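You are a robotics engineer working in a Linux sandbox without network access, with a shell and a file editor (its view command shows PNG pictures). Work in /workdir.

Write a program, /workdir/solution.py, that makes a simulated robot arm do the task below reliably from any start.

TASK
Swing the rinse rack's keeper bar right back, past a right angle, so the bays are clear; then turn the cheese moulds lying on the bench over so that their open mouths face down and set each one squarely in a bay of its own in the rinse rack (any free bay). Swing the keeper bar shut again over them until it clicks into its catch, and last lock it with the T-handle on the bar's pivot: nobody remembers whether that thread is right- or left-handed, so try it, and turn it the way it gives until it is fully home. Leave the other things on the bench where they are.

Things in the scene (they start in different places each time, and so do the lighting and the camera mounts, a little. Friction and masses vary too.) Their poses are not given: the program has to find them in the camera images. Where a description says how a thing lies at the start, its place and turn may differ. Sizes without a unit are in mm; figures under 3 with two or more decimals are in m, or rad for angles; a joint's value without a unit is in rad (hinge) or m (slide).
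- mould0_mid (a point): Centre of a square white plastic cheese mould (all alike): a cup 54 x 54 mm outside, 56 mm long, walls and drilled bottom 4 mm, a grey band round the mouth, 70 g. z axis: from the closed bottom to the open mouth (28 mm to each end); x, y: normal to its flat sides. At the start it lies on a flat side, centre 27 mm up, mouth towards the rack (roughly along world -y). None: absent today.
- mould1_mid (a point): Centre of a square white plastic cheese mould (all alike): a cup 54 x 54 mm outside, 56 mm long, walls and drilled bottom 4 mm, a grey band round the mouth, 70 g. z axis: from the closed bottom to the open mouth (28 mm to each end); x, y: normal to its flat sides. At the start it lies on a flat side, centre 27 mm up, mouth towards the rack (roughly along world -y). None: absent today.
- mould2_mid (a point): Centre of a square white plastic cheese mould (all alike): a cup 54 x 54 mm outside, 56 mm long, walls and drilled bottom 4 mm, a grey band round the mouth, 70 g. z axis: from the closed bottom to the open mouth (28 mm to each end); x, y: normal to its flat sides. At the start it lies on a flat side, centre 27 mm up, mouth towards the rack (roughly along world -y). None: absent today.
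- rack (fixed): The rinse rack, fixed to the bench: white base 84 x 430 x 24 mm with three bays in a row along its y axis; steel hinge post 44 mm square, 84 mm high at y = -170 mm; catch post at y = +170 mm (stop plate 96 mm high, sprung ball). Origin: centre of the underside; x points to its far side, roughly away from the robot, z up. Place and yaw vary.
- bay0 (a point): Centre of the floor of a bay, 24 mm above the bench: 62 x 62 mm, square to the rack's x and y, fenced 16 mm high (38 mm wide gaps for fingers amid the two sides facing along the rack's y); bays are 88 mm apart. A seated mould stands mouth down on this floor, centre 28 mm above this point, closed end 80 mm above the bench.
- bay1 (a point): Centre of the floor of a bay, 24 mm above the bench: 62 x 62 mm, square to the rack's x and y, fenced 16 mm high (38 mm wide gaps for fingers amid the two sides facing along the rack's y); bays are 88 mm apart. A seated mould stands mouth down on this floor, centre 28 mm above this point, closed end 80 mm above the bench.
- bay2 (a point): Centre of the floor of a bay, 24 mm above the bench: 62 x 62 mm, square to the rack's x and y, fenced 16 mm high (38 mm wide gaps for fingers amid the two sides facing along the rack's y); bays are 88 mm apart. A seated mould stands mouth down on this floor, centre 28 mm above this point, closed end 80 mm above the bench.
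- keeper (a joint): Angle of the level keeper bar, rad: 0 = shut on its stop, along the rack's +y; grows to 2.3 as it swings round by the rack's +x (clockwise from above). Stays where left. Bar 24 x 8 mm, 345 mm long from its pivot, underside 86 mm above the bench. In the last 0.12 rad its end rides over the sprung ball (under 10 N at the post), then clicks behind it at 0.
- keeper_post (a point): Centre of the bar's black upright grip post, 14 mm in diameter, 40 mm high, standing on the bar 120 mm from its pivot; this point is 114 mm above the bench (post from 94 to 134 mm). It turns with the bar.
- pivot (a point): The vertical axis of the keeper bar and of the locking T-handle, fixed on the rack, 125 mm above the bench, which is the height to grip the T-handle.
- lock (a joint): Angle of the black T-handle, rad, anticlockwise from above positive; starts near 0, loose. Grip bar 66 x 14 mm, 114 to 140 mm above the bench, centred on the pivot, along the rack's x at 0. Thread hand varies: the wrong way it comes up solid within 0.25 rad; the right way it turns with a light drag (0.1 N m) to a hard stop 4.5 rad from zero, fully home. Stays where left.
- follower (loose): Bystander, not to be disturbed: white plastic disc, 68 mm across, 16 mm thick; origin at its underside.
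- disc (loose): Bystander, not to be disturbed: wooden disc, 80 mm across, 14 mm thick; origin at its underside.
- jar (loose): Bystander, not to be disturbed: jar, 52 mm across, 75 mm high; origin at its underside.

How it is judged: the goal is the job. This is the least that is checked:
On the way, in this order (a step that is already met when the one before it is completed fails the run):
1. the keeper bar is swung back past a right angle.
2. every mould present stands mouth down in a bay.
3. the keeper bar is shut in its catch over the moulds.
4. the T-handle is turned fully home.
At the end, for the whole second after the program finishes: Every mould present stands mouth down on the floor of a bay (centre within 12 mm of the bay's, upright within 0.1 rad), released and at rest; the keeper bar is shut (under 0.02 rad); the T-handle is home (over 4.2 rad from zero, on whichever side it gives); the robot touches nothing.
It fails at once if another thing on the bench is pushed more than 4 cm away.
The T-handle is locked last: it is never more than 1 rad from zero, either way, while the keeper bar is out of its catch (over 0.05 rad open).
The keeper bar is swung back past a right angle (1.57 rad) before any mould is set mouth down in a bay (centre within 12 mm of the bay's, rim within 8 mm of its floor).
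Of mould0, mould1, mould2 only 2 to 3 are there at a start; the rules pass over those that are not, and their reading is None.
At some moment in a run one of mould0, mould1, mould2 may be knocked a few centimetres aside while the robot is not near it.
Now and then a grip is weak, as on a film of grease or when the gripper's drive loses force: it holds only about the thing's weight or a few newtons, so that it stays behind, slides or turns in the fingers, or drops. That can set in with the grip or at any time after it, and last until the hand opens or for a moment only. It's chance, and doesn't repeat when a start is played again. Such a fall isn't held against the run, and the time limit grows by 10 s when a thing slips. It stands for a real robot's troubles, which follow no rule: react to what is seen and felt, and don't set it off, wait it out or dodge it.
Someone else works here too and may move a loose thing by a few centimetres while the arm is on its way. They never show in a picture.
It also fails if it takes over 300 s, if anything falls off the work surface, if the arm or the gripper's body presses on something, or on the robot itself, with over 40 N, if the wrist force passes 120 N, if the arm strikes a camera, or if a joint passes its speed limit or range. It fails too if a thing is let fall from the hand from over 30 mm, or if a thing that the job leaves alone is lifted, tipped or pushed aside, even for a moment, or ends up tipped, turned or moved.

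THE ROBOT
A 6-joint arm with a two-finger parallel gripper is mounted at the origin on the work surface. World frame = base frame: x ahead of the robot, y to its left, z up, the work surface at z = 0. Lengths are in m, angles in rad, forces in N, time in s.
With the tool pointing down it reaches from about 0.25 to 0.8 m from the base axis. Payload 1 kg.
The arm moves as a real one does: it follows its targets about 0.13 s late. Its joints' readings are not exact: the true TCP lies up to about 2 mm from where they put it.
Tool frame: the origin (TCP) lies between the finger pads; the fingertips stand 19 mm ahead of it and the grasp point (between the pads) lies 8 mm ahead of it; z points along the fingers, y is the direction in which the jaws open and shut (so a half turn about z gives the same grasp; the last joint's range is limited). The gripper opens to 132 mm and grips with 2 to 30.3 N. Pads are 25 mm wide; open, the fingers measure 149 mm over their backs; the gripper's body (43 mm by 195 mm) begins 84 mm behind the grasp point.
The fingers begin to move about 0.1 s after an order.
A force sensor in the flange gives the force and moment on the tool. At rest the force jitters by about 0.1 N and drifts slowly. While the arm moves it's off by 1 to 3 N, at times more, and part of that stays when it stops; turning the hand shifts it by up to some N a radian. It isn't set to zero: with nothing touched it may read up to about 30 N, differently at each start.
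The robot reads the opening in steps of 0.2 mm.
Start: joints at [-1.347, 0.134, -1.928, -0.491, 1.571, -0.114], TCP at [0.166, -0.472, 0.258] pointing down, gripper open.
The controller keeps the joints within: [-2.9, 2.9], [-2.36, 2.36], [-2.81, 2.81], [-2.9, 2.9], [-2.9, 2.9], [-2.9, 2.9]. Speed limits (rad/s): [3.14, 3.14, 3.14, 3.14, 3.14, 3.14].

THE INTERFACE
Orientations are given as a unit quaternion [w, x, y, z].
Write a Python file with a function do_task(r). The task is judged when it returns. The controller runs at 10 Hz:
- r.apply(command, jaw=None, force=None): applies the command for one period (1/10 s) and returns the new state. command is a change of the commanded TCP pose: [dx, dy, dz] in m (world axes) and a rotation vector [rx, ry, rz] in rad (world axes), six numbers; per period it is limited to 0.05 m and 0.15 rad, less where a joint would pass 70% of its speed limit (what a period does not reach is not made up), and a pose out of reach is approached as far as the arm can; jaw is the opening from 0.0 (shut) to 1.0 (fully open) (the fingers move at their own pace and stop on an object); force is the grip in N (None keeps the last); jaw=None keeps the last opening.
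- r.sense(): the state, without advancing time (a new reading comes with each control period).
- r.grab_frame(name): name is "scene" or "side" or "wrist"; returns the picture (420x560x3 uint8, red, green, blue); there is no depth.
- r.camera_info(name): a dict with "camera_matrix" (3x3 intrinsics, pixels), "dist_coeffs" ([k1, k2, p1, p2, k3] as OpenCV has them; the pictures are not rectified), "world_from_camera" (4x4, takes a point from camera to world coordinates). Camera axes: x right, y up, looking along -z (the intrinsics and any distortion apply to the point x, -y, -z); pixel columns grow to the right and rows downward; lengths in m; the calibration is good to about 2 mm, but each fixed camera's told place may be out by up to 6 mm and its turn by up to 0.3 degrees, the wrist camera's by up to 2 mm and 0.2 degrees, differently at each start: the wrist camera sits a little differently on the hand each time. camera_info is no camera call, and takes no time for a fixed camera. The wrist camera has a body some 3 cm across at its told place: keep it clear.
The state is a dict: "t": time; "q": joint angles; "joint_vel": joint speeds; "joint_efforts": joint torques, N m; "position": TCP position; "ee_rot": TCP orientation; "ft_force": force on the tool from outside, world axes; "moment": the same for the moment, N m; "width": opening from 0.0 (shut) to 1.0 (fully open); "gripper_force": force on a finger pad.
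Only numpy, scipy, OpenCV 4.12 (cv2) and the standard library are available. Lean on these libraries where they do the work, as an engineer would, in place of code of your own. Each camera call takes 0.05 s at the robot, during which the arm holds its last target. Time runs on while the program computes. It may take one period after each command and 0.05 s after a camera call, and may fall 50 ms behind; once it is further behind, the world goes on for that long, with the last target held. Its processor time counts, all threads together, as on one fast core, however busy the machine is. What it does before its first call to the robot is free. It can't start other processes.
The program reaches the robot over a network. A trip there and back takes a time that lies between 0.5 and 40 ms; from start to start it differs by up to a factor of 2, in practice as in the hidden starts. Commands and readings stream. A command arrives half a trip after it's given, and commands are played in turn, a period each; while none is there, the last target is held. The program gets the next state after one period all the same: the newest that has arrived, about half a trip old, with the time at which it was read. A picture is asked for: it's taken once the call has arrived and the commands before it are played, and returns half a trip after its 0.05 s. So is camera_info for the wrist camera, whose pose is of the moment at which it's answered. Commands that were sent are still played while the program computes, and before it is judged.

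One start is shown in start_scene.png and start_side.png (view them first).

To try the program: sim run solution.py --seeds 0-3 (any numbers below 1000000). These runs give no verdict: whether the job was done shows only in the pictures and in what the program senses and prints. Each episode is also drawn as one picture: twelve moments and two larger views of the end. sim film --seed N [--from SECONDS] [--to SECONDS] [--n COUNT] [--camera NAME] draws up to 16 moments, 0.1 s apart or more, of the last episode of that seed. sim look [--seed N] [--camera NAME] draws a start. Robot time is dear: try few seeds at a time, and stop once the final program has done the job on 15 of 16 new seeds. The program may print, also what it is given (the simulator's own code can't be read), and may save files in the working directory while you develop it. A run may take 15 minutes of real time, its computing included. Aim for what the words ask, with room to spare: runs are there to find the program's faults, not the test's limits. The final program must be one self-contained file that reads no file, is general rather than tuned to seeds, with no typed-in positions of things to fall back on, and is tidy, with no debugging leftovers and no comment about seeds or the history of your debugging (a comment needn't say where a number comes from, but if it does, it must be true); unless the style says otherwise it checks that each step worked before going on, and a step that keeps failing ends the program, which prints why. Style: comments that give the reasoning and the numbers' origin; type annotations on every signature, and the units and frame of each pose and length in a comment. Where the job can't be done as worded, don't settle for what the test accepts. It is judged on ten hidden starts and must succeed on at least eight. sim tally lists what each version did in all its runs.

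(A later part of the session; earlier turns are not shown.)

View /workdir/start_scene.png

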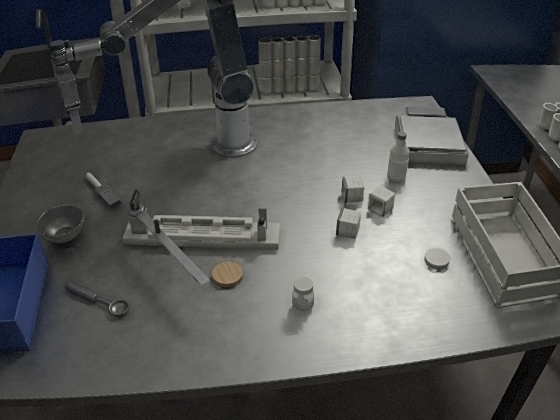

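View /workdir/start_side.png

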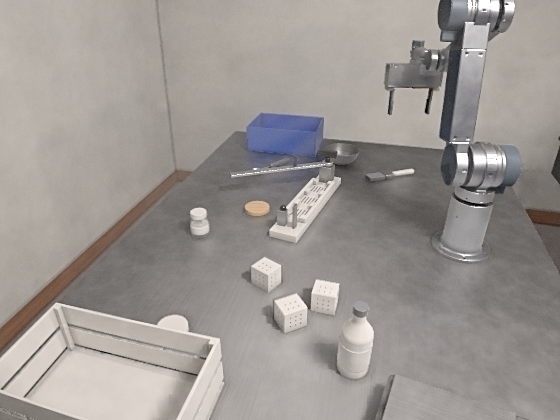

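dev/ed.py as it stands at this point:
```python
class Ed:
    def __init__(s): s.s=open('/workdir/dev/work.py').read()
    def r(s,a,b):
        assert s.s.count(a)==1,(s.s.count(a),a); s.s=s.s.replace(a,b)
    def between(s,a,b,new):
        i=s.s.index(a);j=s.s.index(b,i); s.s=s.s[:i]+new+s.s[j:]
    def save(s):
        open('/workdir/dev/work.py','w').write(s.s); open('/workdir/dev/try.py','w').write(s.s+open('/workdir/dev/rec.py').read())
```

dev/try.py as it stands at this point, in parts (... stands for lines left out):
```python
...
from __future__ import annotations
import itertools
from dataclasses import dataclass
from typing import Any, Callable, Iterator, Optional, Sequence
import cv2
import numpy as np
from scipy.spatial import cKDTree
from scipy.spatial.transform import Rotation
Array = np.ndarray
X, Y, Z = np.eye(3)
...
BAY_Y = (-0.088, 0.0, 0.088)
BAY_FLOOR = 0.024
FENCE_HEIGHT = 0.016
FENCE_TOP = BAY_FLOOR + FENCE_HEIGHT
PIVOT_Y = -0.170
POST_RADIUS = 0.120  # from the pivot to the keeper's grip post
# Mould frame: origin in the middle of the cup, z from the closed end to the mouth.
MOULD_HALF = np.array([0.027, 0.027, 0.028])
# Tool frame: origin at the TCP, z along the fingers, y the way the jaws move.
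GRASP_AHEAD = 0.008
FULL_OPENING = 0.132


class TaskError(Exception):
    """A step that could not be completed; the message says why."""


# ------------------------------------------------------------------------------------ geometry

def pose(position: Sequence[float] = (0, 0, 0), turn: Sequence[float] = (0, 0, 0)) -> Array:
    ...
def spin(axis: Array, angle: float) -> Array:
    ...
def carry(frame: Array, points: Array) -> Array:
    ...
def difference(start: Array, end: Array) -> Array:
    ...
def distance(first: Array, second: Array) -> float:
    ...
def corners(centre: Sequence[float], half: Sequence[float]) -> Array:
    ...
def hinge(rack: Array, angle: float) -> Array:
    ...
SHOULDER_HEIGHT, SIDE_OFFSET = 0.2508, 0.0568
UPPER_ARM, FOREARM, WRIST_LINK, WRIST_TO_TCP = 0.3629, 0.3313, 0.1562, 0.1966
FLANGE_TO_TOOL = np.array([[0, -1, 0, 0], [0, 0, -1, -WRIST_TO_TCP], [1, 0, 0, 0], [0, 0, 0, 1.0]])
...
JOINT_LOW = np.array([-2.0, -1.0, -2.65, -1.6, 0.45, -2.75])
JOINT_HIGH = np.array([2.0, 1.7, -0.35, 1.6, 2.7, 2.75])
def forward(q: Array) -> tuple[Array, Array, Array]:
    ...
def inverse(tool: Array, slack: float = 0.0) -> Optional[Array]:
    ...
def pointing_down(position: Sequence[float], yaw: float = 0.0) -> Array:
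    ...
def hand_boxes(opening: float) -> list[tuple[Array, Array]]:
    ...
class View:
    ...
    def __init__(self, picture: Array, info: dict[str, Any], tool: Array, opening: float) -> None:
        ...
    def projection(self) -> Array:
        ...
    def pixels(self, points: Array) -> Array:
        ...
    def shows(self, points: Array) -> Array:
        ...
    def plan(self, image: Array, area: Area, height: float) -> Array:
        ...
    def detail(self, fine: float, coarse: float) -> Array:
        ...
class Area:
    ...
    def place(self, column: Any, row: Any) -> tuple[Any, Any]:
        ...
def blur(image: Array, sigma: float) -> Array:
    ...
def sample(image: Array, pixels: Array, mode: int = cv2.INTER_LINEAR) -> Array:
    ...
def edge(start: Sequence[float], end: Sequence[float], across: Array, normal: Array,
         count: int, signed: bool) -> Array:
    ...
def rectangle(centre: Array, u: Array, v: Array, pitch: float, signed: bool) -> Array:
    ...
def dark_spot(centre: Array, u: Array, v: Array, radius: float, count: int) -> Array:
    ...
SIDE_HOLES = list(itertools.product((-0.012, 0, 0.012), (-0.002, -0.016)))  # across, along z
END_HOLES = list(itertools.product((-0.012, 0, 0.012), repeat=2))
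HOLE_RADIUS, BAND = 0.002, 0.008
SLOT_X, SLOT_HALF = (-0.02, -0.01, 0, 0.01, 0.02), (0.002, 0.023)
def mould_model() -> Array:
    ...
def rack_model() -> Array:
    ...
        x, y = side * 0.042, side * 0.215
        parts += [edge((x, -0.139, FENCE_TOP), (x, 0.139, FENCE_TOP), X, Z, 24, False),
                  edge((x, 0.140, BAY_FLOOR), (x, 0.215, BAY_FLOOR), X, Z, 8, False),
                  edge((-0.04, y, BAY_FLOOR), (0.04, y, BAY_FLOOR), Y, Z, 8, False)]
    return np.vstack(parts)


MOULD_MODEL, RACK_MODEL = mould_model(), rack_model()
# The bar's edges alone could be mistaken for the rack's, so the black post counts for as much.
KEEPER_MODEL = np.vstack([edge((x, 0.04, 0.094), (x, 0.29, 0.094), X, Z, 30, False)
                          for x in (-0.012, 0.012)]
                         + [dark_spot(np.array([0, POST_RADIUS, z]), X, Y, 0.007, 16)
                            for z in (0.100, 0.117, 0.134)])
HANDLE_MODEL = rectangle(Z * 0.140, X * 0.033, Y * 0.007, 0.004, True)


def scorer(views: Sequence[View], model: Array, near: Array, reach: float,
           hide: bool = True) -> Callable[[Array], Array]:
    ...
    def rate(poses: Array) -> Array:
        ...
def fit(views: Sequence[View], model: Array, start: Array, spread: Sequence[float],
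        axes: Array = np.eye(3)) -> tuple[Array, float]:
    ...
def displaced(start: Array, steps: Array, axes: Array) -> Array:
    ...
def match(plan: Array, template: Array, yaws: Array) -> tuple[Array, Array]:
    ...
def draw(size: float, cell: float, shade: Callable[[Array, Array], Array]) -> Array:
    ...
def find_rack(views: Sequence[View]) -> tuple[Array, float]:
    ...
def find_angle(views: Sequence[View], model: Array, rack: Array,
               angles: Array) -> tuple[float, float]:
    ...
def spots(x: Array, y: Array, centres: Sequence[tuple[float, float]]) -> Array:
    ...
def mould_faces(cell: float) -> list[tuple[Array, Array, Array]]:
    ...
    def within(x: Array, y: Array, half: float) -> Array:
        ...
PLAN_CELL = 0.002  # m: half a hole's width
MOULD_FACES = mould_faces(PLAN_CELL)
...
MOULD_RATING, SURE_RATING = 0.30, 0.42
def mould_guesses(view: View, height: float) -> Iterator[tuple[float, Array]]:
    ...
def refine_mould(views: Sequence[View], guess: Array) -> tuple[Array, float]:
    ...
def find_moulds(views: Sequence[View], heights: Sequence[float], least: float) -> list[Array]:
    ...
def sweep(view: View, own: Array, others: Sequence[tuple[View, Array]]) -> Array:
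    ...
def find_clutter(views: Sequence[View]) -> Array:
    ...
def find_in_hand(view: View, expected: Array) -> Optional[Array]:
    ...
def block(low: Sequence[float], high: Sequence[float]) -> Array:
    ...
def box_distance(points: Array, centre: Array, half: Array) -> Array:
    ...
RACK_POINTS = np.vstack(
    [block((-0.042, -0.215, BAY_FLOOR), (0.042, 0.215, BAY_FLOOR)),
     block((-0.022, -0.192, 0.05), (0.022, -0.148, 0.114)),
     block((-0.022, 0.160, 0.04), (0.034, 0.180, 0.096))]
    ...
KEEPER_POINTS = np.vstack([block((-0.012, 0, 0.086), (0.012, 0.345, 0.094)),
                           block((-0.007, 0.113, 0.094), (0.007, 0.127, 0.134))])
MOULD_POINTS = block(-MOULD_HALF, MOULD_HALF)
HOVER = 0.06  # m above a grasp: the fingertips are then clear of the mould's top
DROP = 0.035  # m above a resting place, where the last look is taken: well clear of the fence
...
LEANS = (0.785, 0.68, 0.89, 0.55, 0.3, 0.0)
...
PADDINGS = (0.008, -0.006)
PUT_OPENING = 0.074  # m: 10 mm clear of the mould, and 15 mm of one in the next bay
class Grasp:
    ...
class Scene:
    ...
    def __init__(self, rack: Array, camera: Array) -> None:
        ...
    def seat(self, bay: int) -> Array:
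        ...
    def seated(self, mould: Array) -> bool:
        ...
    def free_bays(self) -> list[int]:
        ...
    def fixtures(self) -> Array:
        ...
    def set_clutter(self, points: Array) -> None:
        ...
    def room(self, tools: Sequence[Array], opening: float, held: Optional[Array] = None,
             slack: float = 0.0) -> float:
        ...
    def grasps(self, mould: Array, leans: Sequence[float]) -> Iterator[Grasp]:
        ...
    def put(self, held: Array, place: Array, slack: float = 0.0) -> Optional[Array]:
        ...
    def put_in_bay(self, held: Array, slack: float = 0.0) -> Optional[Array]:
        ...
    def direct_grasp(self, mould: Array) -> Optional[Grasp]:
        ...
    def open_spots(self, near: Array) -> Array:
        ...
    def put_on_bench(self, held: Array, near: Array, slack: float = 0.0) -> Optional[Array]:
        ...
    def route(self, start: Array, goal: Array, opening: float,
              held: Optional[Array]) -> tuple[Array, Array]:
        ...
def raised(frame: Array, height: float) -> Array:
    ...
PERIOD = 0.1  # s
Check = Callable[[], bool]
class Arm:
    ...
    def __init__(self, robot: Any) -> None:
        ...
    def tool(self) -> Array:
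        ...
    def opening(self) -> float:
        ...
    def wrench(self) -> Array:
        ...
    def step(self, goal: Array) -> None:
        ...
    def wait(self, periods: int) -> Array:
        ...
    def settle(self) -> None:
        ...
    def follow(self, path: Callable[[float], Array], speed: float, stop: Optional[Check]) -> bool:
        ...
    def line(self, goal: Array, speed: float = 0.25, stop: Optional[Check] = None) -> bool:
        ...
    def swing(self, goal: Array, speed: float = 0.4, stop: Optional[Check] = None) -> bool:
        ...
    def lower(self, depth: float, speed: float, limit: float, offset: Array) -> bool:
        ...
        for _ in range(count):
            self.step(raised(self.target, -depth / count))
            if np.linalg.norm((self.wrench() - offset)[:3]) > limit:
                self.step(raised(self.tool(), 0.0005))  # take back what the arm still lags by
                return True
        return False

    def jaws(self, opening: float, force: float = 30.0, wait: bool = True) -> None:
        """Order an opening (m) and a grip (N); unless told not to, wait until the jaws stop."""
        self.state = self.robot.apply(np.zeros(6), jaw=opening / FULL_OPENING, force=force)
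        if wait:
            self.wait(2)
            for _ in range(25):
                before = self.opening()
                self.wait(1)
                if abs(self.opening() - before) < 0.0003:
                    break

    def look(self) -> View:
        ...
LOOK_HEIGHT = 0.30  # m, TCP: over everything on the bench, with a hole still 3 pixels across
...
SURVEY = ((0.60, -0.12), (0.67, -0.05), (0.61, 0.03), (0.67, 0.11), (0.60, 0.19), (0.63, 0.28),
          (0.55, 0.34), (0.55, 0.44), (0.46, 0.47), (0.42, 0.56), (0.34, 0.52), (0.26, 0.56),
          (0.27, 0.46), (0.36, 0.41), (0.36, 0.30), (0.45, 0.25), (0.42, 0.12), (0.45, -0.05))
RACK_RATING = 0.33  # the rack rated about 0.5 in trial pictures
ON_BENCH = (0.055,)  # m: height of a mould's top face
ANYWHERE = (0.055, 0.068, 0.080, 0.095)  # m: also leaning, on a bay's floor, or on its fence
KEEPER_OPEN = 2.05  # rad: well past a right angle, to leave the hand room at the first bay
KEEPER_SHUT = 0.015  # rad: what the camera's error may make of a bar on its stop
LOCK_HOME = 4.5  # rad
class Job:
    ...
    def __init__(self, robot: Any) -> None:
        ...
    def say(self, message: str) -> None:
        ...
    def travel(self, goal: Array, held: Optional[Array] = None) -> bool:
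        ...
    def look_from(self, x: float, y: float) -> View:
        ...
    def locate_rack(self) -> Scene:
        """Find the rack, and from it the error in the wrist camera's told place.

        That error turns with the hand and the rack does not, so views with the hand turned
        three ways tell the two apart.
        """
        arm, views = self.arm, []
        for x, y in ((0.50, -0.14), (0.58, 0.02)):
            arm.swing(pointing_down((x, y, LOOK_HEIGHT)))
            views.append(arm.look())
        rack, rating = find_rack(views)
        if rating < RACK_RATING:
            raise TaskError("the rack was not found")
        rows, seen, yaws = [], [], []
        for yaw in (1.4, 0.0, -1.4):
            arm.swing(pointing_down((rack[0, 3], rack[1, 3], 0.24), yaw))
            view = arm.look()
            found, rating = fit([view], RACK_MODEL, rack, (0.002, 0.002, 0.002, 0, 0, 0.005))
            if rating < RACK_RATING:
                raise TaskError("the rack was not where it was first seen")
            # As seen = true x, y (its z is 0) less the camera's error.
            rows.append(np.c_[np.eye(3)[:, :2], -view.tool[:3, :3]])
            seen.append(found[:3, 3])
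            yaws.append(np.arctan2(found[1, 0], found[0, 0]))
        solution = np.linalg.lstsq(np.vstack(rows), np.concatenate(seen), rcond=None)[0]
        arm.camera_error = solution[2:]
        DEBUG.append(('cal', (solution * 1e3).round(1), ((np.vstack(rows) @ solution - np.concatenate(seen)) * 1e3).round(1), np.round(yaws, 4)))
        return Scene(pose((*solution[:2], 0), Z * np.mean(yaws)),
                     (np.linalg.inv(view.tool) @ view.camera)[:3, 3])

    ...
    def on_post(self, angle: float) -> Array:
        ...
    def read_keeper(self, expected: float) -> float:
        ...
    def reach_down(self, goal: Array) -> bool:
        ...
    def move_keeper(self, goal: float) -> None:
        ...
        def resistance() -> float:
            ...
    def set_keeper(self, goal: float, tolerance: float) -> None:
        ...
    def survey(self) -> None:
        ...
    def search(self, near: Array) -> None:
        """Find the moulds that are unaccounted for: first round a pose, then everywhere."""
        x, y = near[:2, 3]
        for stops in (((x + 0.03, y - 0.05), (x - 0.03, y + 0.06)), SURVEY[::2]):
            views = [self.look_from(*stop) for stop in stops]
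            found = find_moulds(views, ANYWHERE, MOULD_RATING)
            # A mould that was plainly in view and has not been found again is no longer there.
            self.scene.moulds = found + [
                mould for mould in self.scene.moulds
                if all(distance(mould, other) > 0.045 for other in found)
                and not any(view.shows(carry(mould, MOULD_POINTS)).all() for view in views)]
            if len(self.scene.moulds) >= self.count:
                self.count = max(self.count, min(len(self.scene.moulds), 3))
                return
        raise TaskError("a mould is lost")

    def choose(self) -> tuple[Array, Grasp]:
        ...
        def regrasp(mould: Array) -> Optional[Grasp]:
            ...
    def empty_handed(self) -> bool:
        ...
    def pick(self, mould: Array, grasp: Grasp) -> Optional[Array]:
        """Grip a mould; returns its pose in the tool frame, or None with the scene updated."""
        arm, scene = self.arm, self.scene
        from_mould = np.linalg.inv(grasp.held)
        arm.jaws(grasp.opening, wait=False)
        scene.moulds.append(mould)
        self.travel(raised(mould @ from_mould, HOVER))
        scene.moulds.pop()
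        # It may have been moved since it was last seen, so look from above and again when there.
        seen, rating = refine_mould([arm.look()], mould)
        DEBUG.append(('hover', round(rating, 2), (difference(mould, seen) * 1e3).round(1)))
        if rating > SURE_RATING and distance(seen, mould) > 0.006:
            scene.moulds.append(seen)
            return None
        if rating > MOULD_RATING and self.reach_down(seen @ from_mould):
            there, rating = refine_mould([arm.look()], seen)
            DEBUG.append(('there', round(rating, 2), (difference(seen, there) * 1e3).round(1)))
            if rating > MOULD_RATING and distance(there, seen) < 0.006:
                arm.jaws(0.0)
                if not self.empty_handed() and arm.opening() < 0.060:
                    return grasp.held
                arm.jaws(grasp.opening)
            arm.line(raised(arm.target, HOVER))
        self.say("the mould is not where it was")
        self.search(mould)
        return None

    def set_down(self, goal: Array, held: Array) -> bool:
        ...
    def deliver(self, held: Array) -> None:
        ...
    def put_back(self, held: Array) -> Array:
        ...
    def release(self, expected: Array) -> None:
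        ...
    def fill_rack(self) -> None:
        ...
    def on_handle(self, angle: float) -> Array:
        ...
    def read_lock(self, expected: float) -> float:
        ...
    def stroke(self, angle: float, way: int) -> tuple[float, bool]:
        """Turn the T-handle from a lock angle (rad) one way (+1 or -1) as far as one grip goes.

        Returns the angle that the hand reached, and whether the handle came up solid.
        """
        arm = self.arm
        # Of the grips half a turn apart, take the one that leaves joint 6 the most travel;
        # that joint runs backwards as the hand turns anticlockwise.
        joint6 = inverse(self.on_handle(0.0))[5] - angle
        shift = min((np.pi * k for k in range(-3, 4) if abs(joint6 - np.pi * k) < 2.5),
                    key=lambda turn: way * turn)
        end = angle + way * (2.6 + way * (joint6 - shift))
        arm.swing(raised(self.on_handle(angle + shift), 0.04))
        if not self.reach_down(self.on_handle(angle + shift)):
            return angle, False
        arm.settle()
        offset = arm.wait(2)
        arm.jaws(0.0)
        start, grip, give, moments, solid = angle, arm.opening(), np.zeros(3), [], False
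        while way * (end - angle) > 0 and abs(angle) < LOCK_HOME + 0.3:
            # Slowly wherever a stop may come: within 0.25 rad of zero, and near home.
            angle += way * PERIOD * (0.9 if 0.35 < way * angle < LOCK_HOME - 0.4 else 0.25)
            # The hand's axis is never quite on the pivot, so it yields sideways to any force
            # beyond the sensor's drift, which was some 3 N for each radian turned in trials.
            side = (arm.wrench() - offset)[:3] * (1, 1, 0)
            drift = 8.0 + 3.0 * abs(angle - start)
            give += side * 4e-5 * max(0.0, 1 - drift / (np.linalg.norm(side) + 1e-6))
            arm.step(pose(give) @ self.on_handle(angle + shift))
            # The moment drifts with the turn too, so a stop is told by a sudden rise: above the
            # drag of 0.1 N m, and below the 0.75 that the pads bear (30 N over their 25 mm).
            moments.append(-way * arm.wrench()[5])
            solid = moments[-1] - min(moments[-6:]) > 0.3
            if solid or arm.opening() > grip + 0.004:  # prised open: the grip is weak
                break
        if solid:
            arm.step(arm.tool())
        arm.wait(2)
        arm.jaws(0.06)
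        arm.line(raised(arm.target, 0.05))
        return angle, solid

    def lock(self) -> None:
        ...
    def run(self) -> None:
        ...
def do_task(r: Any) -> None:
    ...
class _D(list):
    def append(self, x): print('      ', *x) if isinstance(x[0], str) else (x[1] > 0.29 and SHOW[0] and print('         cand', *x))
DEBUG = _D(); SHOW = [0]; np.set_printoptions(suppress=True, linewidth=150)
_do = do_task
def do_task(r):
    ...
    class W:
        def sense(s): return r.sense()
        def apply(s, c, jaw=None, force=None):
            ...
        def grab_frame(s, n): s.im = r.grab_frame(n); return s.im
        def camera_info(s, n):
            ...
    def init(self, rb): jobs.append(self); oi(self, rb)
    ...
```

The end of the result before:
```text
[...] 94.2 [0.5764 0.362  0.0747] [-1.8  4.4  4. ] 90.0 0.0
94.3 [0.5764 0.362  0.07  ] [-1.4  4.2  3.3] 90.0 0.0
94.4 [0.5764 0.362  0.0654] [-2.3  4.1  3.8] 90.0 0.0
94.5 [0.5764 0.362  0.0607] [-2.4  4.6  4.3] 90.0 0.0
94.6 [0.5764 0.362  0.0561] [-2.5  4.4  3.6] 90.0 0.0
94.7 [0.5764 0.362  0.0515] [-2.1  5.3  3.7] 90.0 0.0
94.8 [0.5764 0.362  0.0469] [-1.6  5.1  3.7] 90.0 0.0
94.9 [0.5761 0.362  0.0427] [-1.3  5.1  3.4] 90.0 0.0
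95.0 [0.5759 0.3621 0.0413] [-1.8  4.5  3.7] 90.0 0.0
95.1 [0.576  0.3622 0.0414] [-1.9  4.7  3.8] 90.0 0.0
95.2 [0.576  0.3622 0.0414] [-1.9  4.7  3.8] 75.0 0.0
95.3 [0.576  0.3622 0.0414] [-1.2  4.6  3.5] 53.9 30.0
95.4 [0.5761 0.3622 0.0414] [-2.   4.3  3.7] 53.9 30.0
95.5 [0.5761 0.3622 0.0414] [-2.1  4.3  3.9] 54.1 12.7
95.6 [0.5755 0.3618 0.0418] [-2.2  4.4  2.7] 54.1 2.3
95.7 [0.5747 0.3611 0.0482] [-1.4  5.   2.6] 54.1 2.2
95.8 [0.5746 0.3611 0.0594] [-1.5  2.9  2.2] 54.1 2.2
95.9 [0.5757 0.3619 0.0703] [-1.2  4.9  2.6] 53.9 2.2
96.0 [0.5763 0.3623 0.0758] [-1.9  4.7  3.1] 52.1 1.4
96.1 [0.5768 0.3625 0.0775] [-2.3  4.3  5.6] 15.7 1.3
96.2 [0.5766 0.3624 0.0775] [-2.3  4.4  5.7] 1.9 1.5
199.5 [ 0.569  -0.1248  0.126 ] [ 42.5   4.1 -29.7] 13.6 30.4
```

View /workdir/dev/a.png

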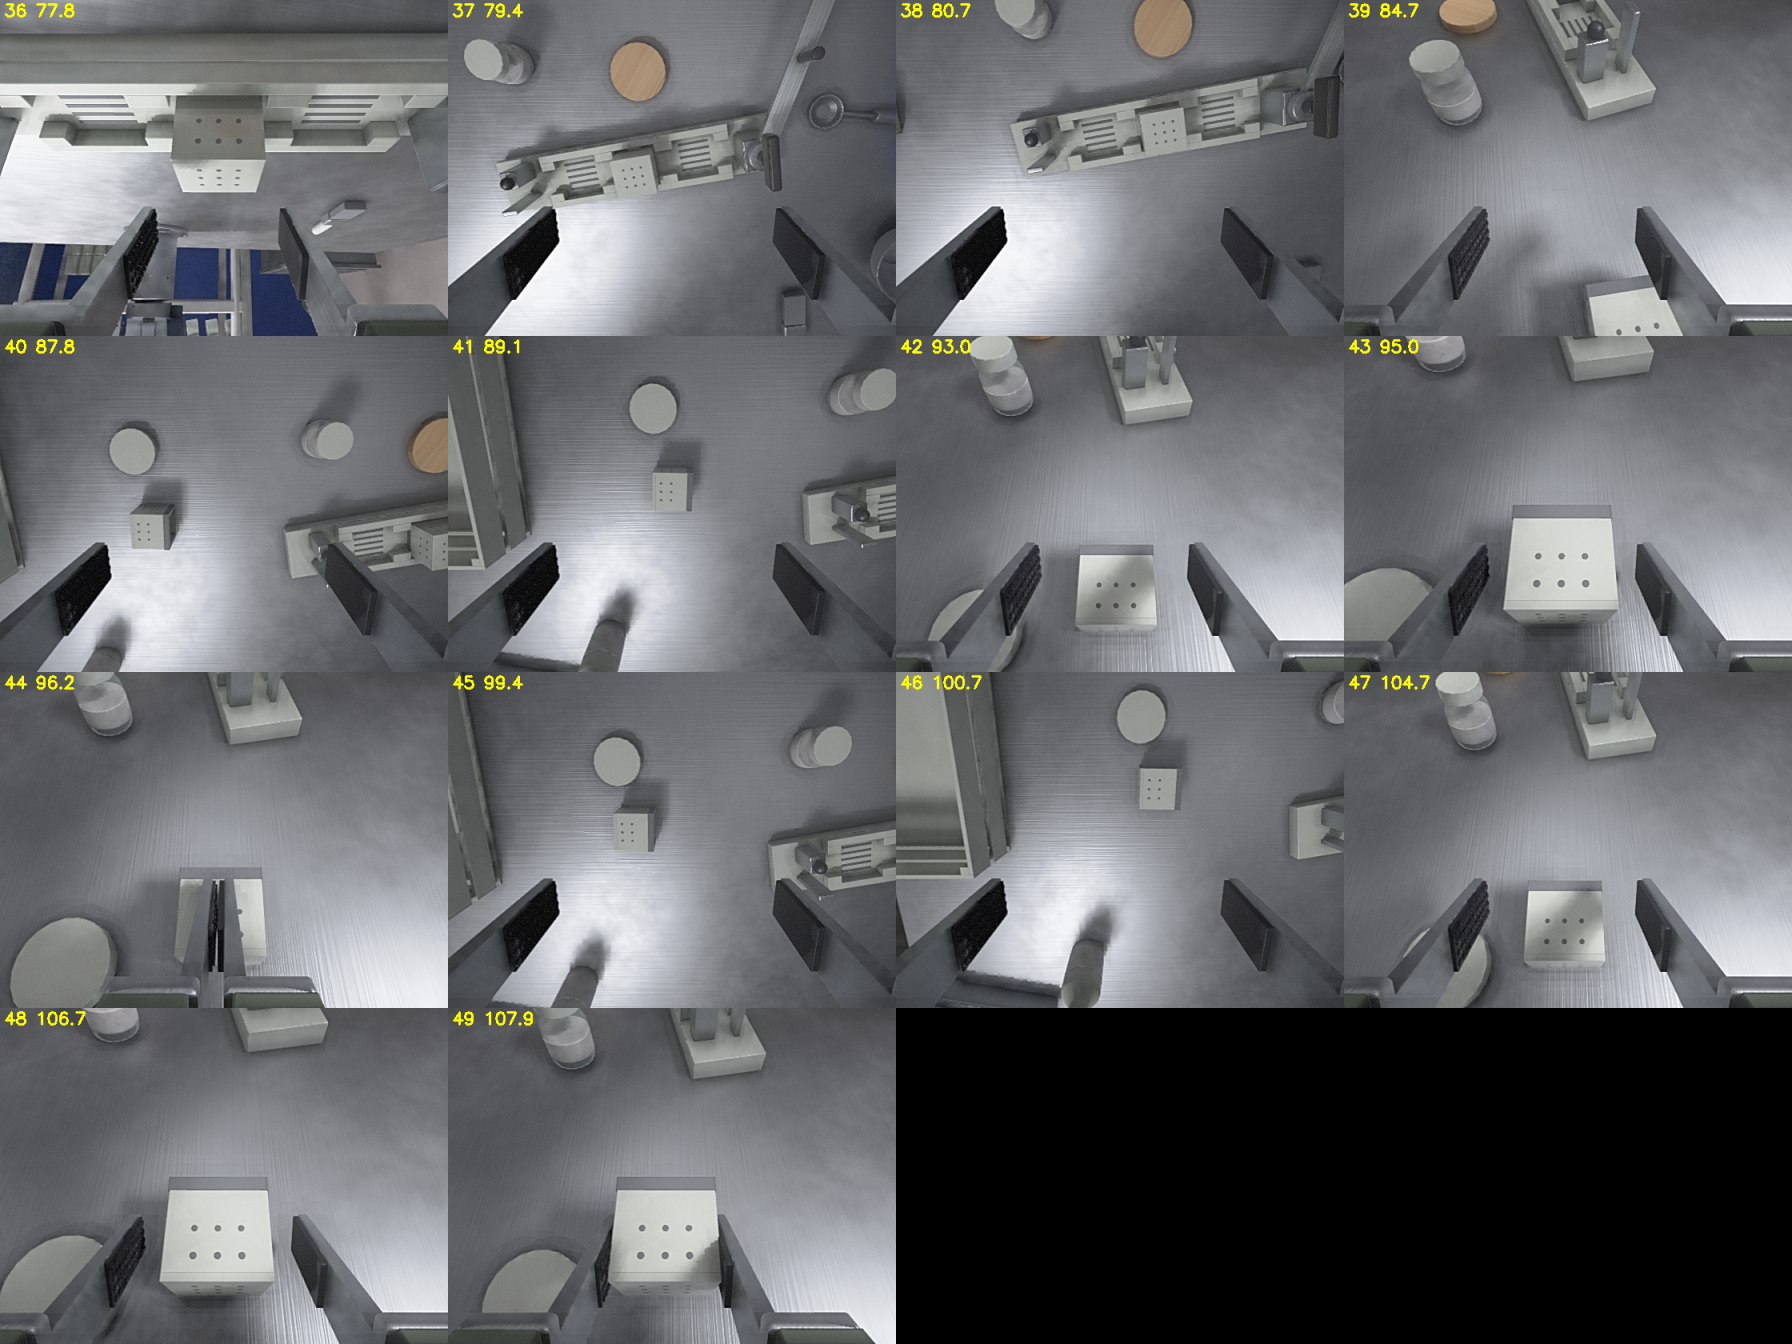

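```bash
cd /workdir; cat > dev/e6.py <<'E'
from ed import Ed
e=Ed()
e.r("MOULD_MODEL, RACK_MODEL = mould_model(), rack_model()\n",'''MOULD_MODEL, RACK_MODEL = mould_model(), rack_model()
# The slots and the base's ends alone give the truest height, as no shadow lies along them.
FLOOR_MODEL = RACK_MODEL[(RACK_MODEL[:, 2] == BAY_FLOOR) & (np.abs(RACK_MODEL[:, 0]) < 0.04)]
''')
e.r("fit([view], RACK_MODEL, rack,","fit([view], FLOOR_MODEL, rack,")
e.r("force: float = 30.0, wait","force: Optional[float] = None, wait")
e.r("                arm.jaws(0.0)\n","                arm.jaws(0.0, FULL_GRIP)\n")
e.r("        arm.jaws(0.0)\n        start","        arm.jaws(0.0, FULL_GRIP)\n        start")
e.r("FULL_OPENING = 0.132\n","FULL_OPENING = 0.132\nFULL_GRIP = 30.0  # N\n")
e.r('''        x, y = near[:2, 3]
''','''        x, y = near[:2, 3]
        # Straight up first, since the mould in question may be anywhere beneath the hand.
        self.arm.line(raised(self.arm.target, np.clip(0.16 - self.arm.target[2, 3], 0, HOVER)))
''')
e.save()
E
python3 dev/e6.py
cat > dev/awk.py <<'E'

def _run(self):
    SHOW[0]=1
    self.scene.keeper = 1.0
    self.set_keeper(KEEPER_OPEN, 0.08); SHOW[0]=0; self.survey(); SHOW[0]=1
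    sc, arm = self.scene, self.arm
    for case in CASES:
        loose=[m for m in sc.moulds if not sc.seated(m)]
        if not loose: break
        m=min(loose,key=lambda m:np.linalg.norm(m[:2,3]-(.5,.28))); sc.moulds=[o for o in sc.moulds if o is not m]
        b=BAY_Y[sc.free_bays()[-1]]
        tg={'up':[pose((*s,.028),Z*a) for s in sc.open_spots(m)[:5] for a in (.3,1.)],
            'askew':[sc.rack@pose((.008,b-.03,.04+.027),Z*a)@spin(X,np.pi/2) for a in (.5,-.5,1.)],
            'lean':[sc.seat(BAY_Y.index(b))@pose((.014,.003,-.018),Z*.1)],
            'side':[sc.rack@pose((0,b,.024+.027+.01),Z*a)@spin(X,np.pi/2) for a in (0,np.pi)],
            'sidelean':[sc.rack@pose((.016,b,.04+.027),Z*a)@spin(X,np.pi/2) for a in (0,np.pi)],
            'upbay':[sc.rack@pose((0,b,.024+.028+.01))]}[case]
        g,goal=next((g,sc.put(g.held,t)) for g in sc.grasps(m,(0,.3,.785,.68)) for t in tg if sc.put(g.held,t) is not None)
        held=self.pick(m,g)
        if held is not None:
            arm.line(raised(arm.target,DROP)); self.travel(raised(goal,DROP),held); arm.settle(); arm.lower(DROP-.001,.02,6,arm.wait(1)); arm.jaws(.09); arm.line(raised(arm.target,.06))
            self.say('CASE '+case); self.search(goal@held)
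        for k in range(5):
            n=sum(sc.seated(o) for o in sc.moulds)
            lo=[o for o in sc.moulds if not sc.seated(o)]
            if not lo: break
            keep=sc.moulds; w=min(lo,key=lambda o:distance(o,arm.target))
            held=self.pick(*self.choose())
            if held is not None: self.deliver(held)
            if sum(sc.seated(o) for o in sc.moulds)>n: break
    SHOW[0]=0
    self.fill_rack()
Job.run=_run
E
(cat dev/try.py; echo "CASES=['lean','askew','up']"; cat dev/awk.py) > dev/try2.py; sim run dev/try2.py --seeds 0
```

```text
seed 0: ran (119.41 s, 13.17 s of it while the program computed)
  peaks (forces smoothed over 0.04 s; joint_speed as a share of its limit): {'wrist_N': 22.55, 'joint_speed': 0.51}; upsets: ['mould0 knocked at 52.8 s']
  printed:
           cal [ 579.4 -107.9    0.8   -1.2   -0.4] [-0.1 -0.  -1.8  0.1 -0.   1.  -0.   0.1  0.8] [-0.1918 -0.1958 -0.1943]
           keeper -0.22600000000000026 0.4718679498743128
           keeper -2.002000000000002 0.4743817823904532
      26.3 s  the keeper stands at 2.002 rad
      47.5 s  found 3 moulds
           hover 0.61 [-0.4 -0.3  0.   0.   0.   3.8]
           there 0.61 [-0.  -0.   0.  -0.  -0.   2.3]
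           resync [ 1.  -0.8  2.9 -3.8 -2.4  0.4]
      64.8 s  CASE lean
             cand 0.44 0.33 [ 0.5846 -0.0291  0.0151] [ 0.01 -0.01 -1.  ]
             cand 0.41 0.32 [ 0.5911 -0.0224  0.052 ] [ 0. -0. -1.]
             cand 0.38 0.33 [ 0.5914 -0.0213  0.0554] [-0.96  0.26 -0.11]
           hover 0.18 [  3.5  -4.3   0.    0.   -0.  236.6]
      73.9 s  the mould is not where it was
           resync [-1.5  1.  -2.7 -2.3  2.2 -1.5]
             cand 0.53 0.6 [0.2629 0.2745 0.027 ] [ 0.46 -0.89  0.  ]
             cand 0.52 0.6 [0.2629 0.2745 0.027 ] [ 0.46 -0.89  0.  ]
             cand 0.5 0.41 [0.255  0.2908 0.027 ] [-0.44  0.9  -0.  ]
             cand 0.42 0.6 [0.2629 0.2745 0.027 ] [ 0.46 -0.89 -0.  ]
             cand 0.39 0.39 [0.2624 0.2772 0.028 ] [-0. -0. -1.]
             cand 0.61 0.6 [0.2629 0.2745 0.027 ] [ 0.46 -0.89  0.  ]
             cand 0.55 0.6 [0.2629 0.2745 0.027 ] [ 0.46 -0.89  0.  ]
             cand 0.51 0.38 [0.2741 0.2792 0.0631] [ 0.46 -0.89 -0.01]
             cand 0.46 0.55 [0.4841 0.4816 0.027 ] [ 0.64 -0.77  0.  ]
             cand 0.46 0.55 [0.4841 0.4817 0.027 ] [ 0.64 -0.77 -0.  ]
             cand 0.41 0.39 [0.2624 0.2772 0.028 ] [ 0.  0. -1.]
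             cand 0.4 0.39 [0.2624 0.2772 0.028 ] [-0. -0. -1.]
           hover 0.58 [-0.4  0.2  0.   0.   0.  -2.1]
           there 0.61 [ 0.2  0.4  0.  -0.   0.   0.1]
           hand 0.66 [-1.3  0.  -0.5 -0.  -1.9  0. ]
           hand 0.68 [ 2.1  0.2 -0.4 -0.  53.1 -0. ]
           set 0.0007 [-1.67  1.11 10.17  0.31  1.45 -0.11]
           released 0.46 [-2.2  0.1 -0.7  2.2  2.8  5.9]
      94.7 s  set a mould in a bay
           hover 0.59 [-1.2 -0.1  0.   0.  -0.  -3.7]
           there 0.52 [ 0.  -0.   0.  -0.   0.   2.7]
           resync [ 2.8 -1.1  4.7 -4.4 -8.7 -1.1]
     108.8 s  CASE askew
           resync [-2.3  0.3 -4.2 -9.8 -3.3 -0.3]
             cand 0.49 0.62 [ 0.5635 -0.1981  0.052 ] [ 0.  0. -1.]
             cand 0.49 0.62 [ 0.5635 -0.1981  0.052 ] [-0. -0. -1.]
             cand 0.47 0.31 [ 0.572  -0.1125  0.052 ] [ 0. -0.  1.]
             cand 0.47 0.62 [ 0.5635 -0.1981  0.052 ] [ 0.  0. -1.]
             cand 0.44 0.34 [ 0.5754 -0.1145  0.0587] [-0.11  0.08  0.99]
             cand 0.43 0.33 [ 0.5528 -0.1988  0.034 ] [-0.14 -0.01 -0.99]
             cand 0.41 0.32 [ 0.5662 -0.1117  0.0384] [-0.02 -0.02  1.  ]
             cand 0.41 0.44 [ 0.5777 -0.2021  0.051 ] [ 0.98 -0.22 -0.  ]
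             cand 0.4 0.31 [ 0.5693 -0.2023  0.027 ] [ 0.97 -0.22 -0.  ]
             cand 0.39 0.39 [ 0.5603 -0.1978  0.051 ] [-0.97  0.24 -0.  ]
             cand 0.44 0.3 [ 0.5674 -0.1118  0.0381] [-0.06  0.09  0.99]
             cand 0.44 0.31 [ 0.572  -0.1125  0.052 ] [ 0. -0.  1.]
             cand 0.43 0.31 [ 0.572  -0.1125  0.052 ] [ 0. -0.  1.]
             cand 0.43 0.62 [ 0.5635 -0.1981  0.052 ] [-0.  0. -1.]
             cand 0.42 0.62 [ 0.5635 -0.1982  0.052 ] [-0. -0. -1.]
             cand 0.42 0.34 [ 0.5914 -0.0199  0.052 ] [-0. -0. -1.]
             cand 0.41 0.62 [ 0.5635 -0.1981  0.052 ] [-0.  0. -1.]
             cand 0.41 0.4 [ 0.5484 -0.1952  0.051 ] [-0.97  0.22  0.  ]
             cand 0.4 0.4 [ 0.5484 -0.1951  0.051 ] [-0.97  0.22  0.  ]
    stopped: no loose mould can be reached without touching something else
    /workdir/dev/data/run_1626205.pkl
seed 0 drawn, picture: /workdir/pics/film_22_0.png
1 run
```

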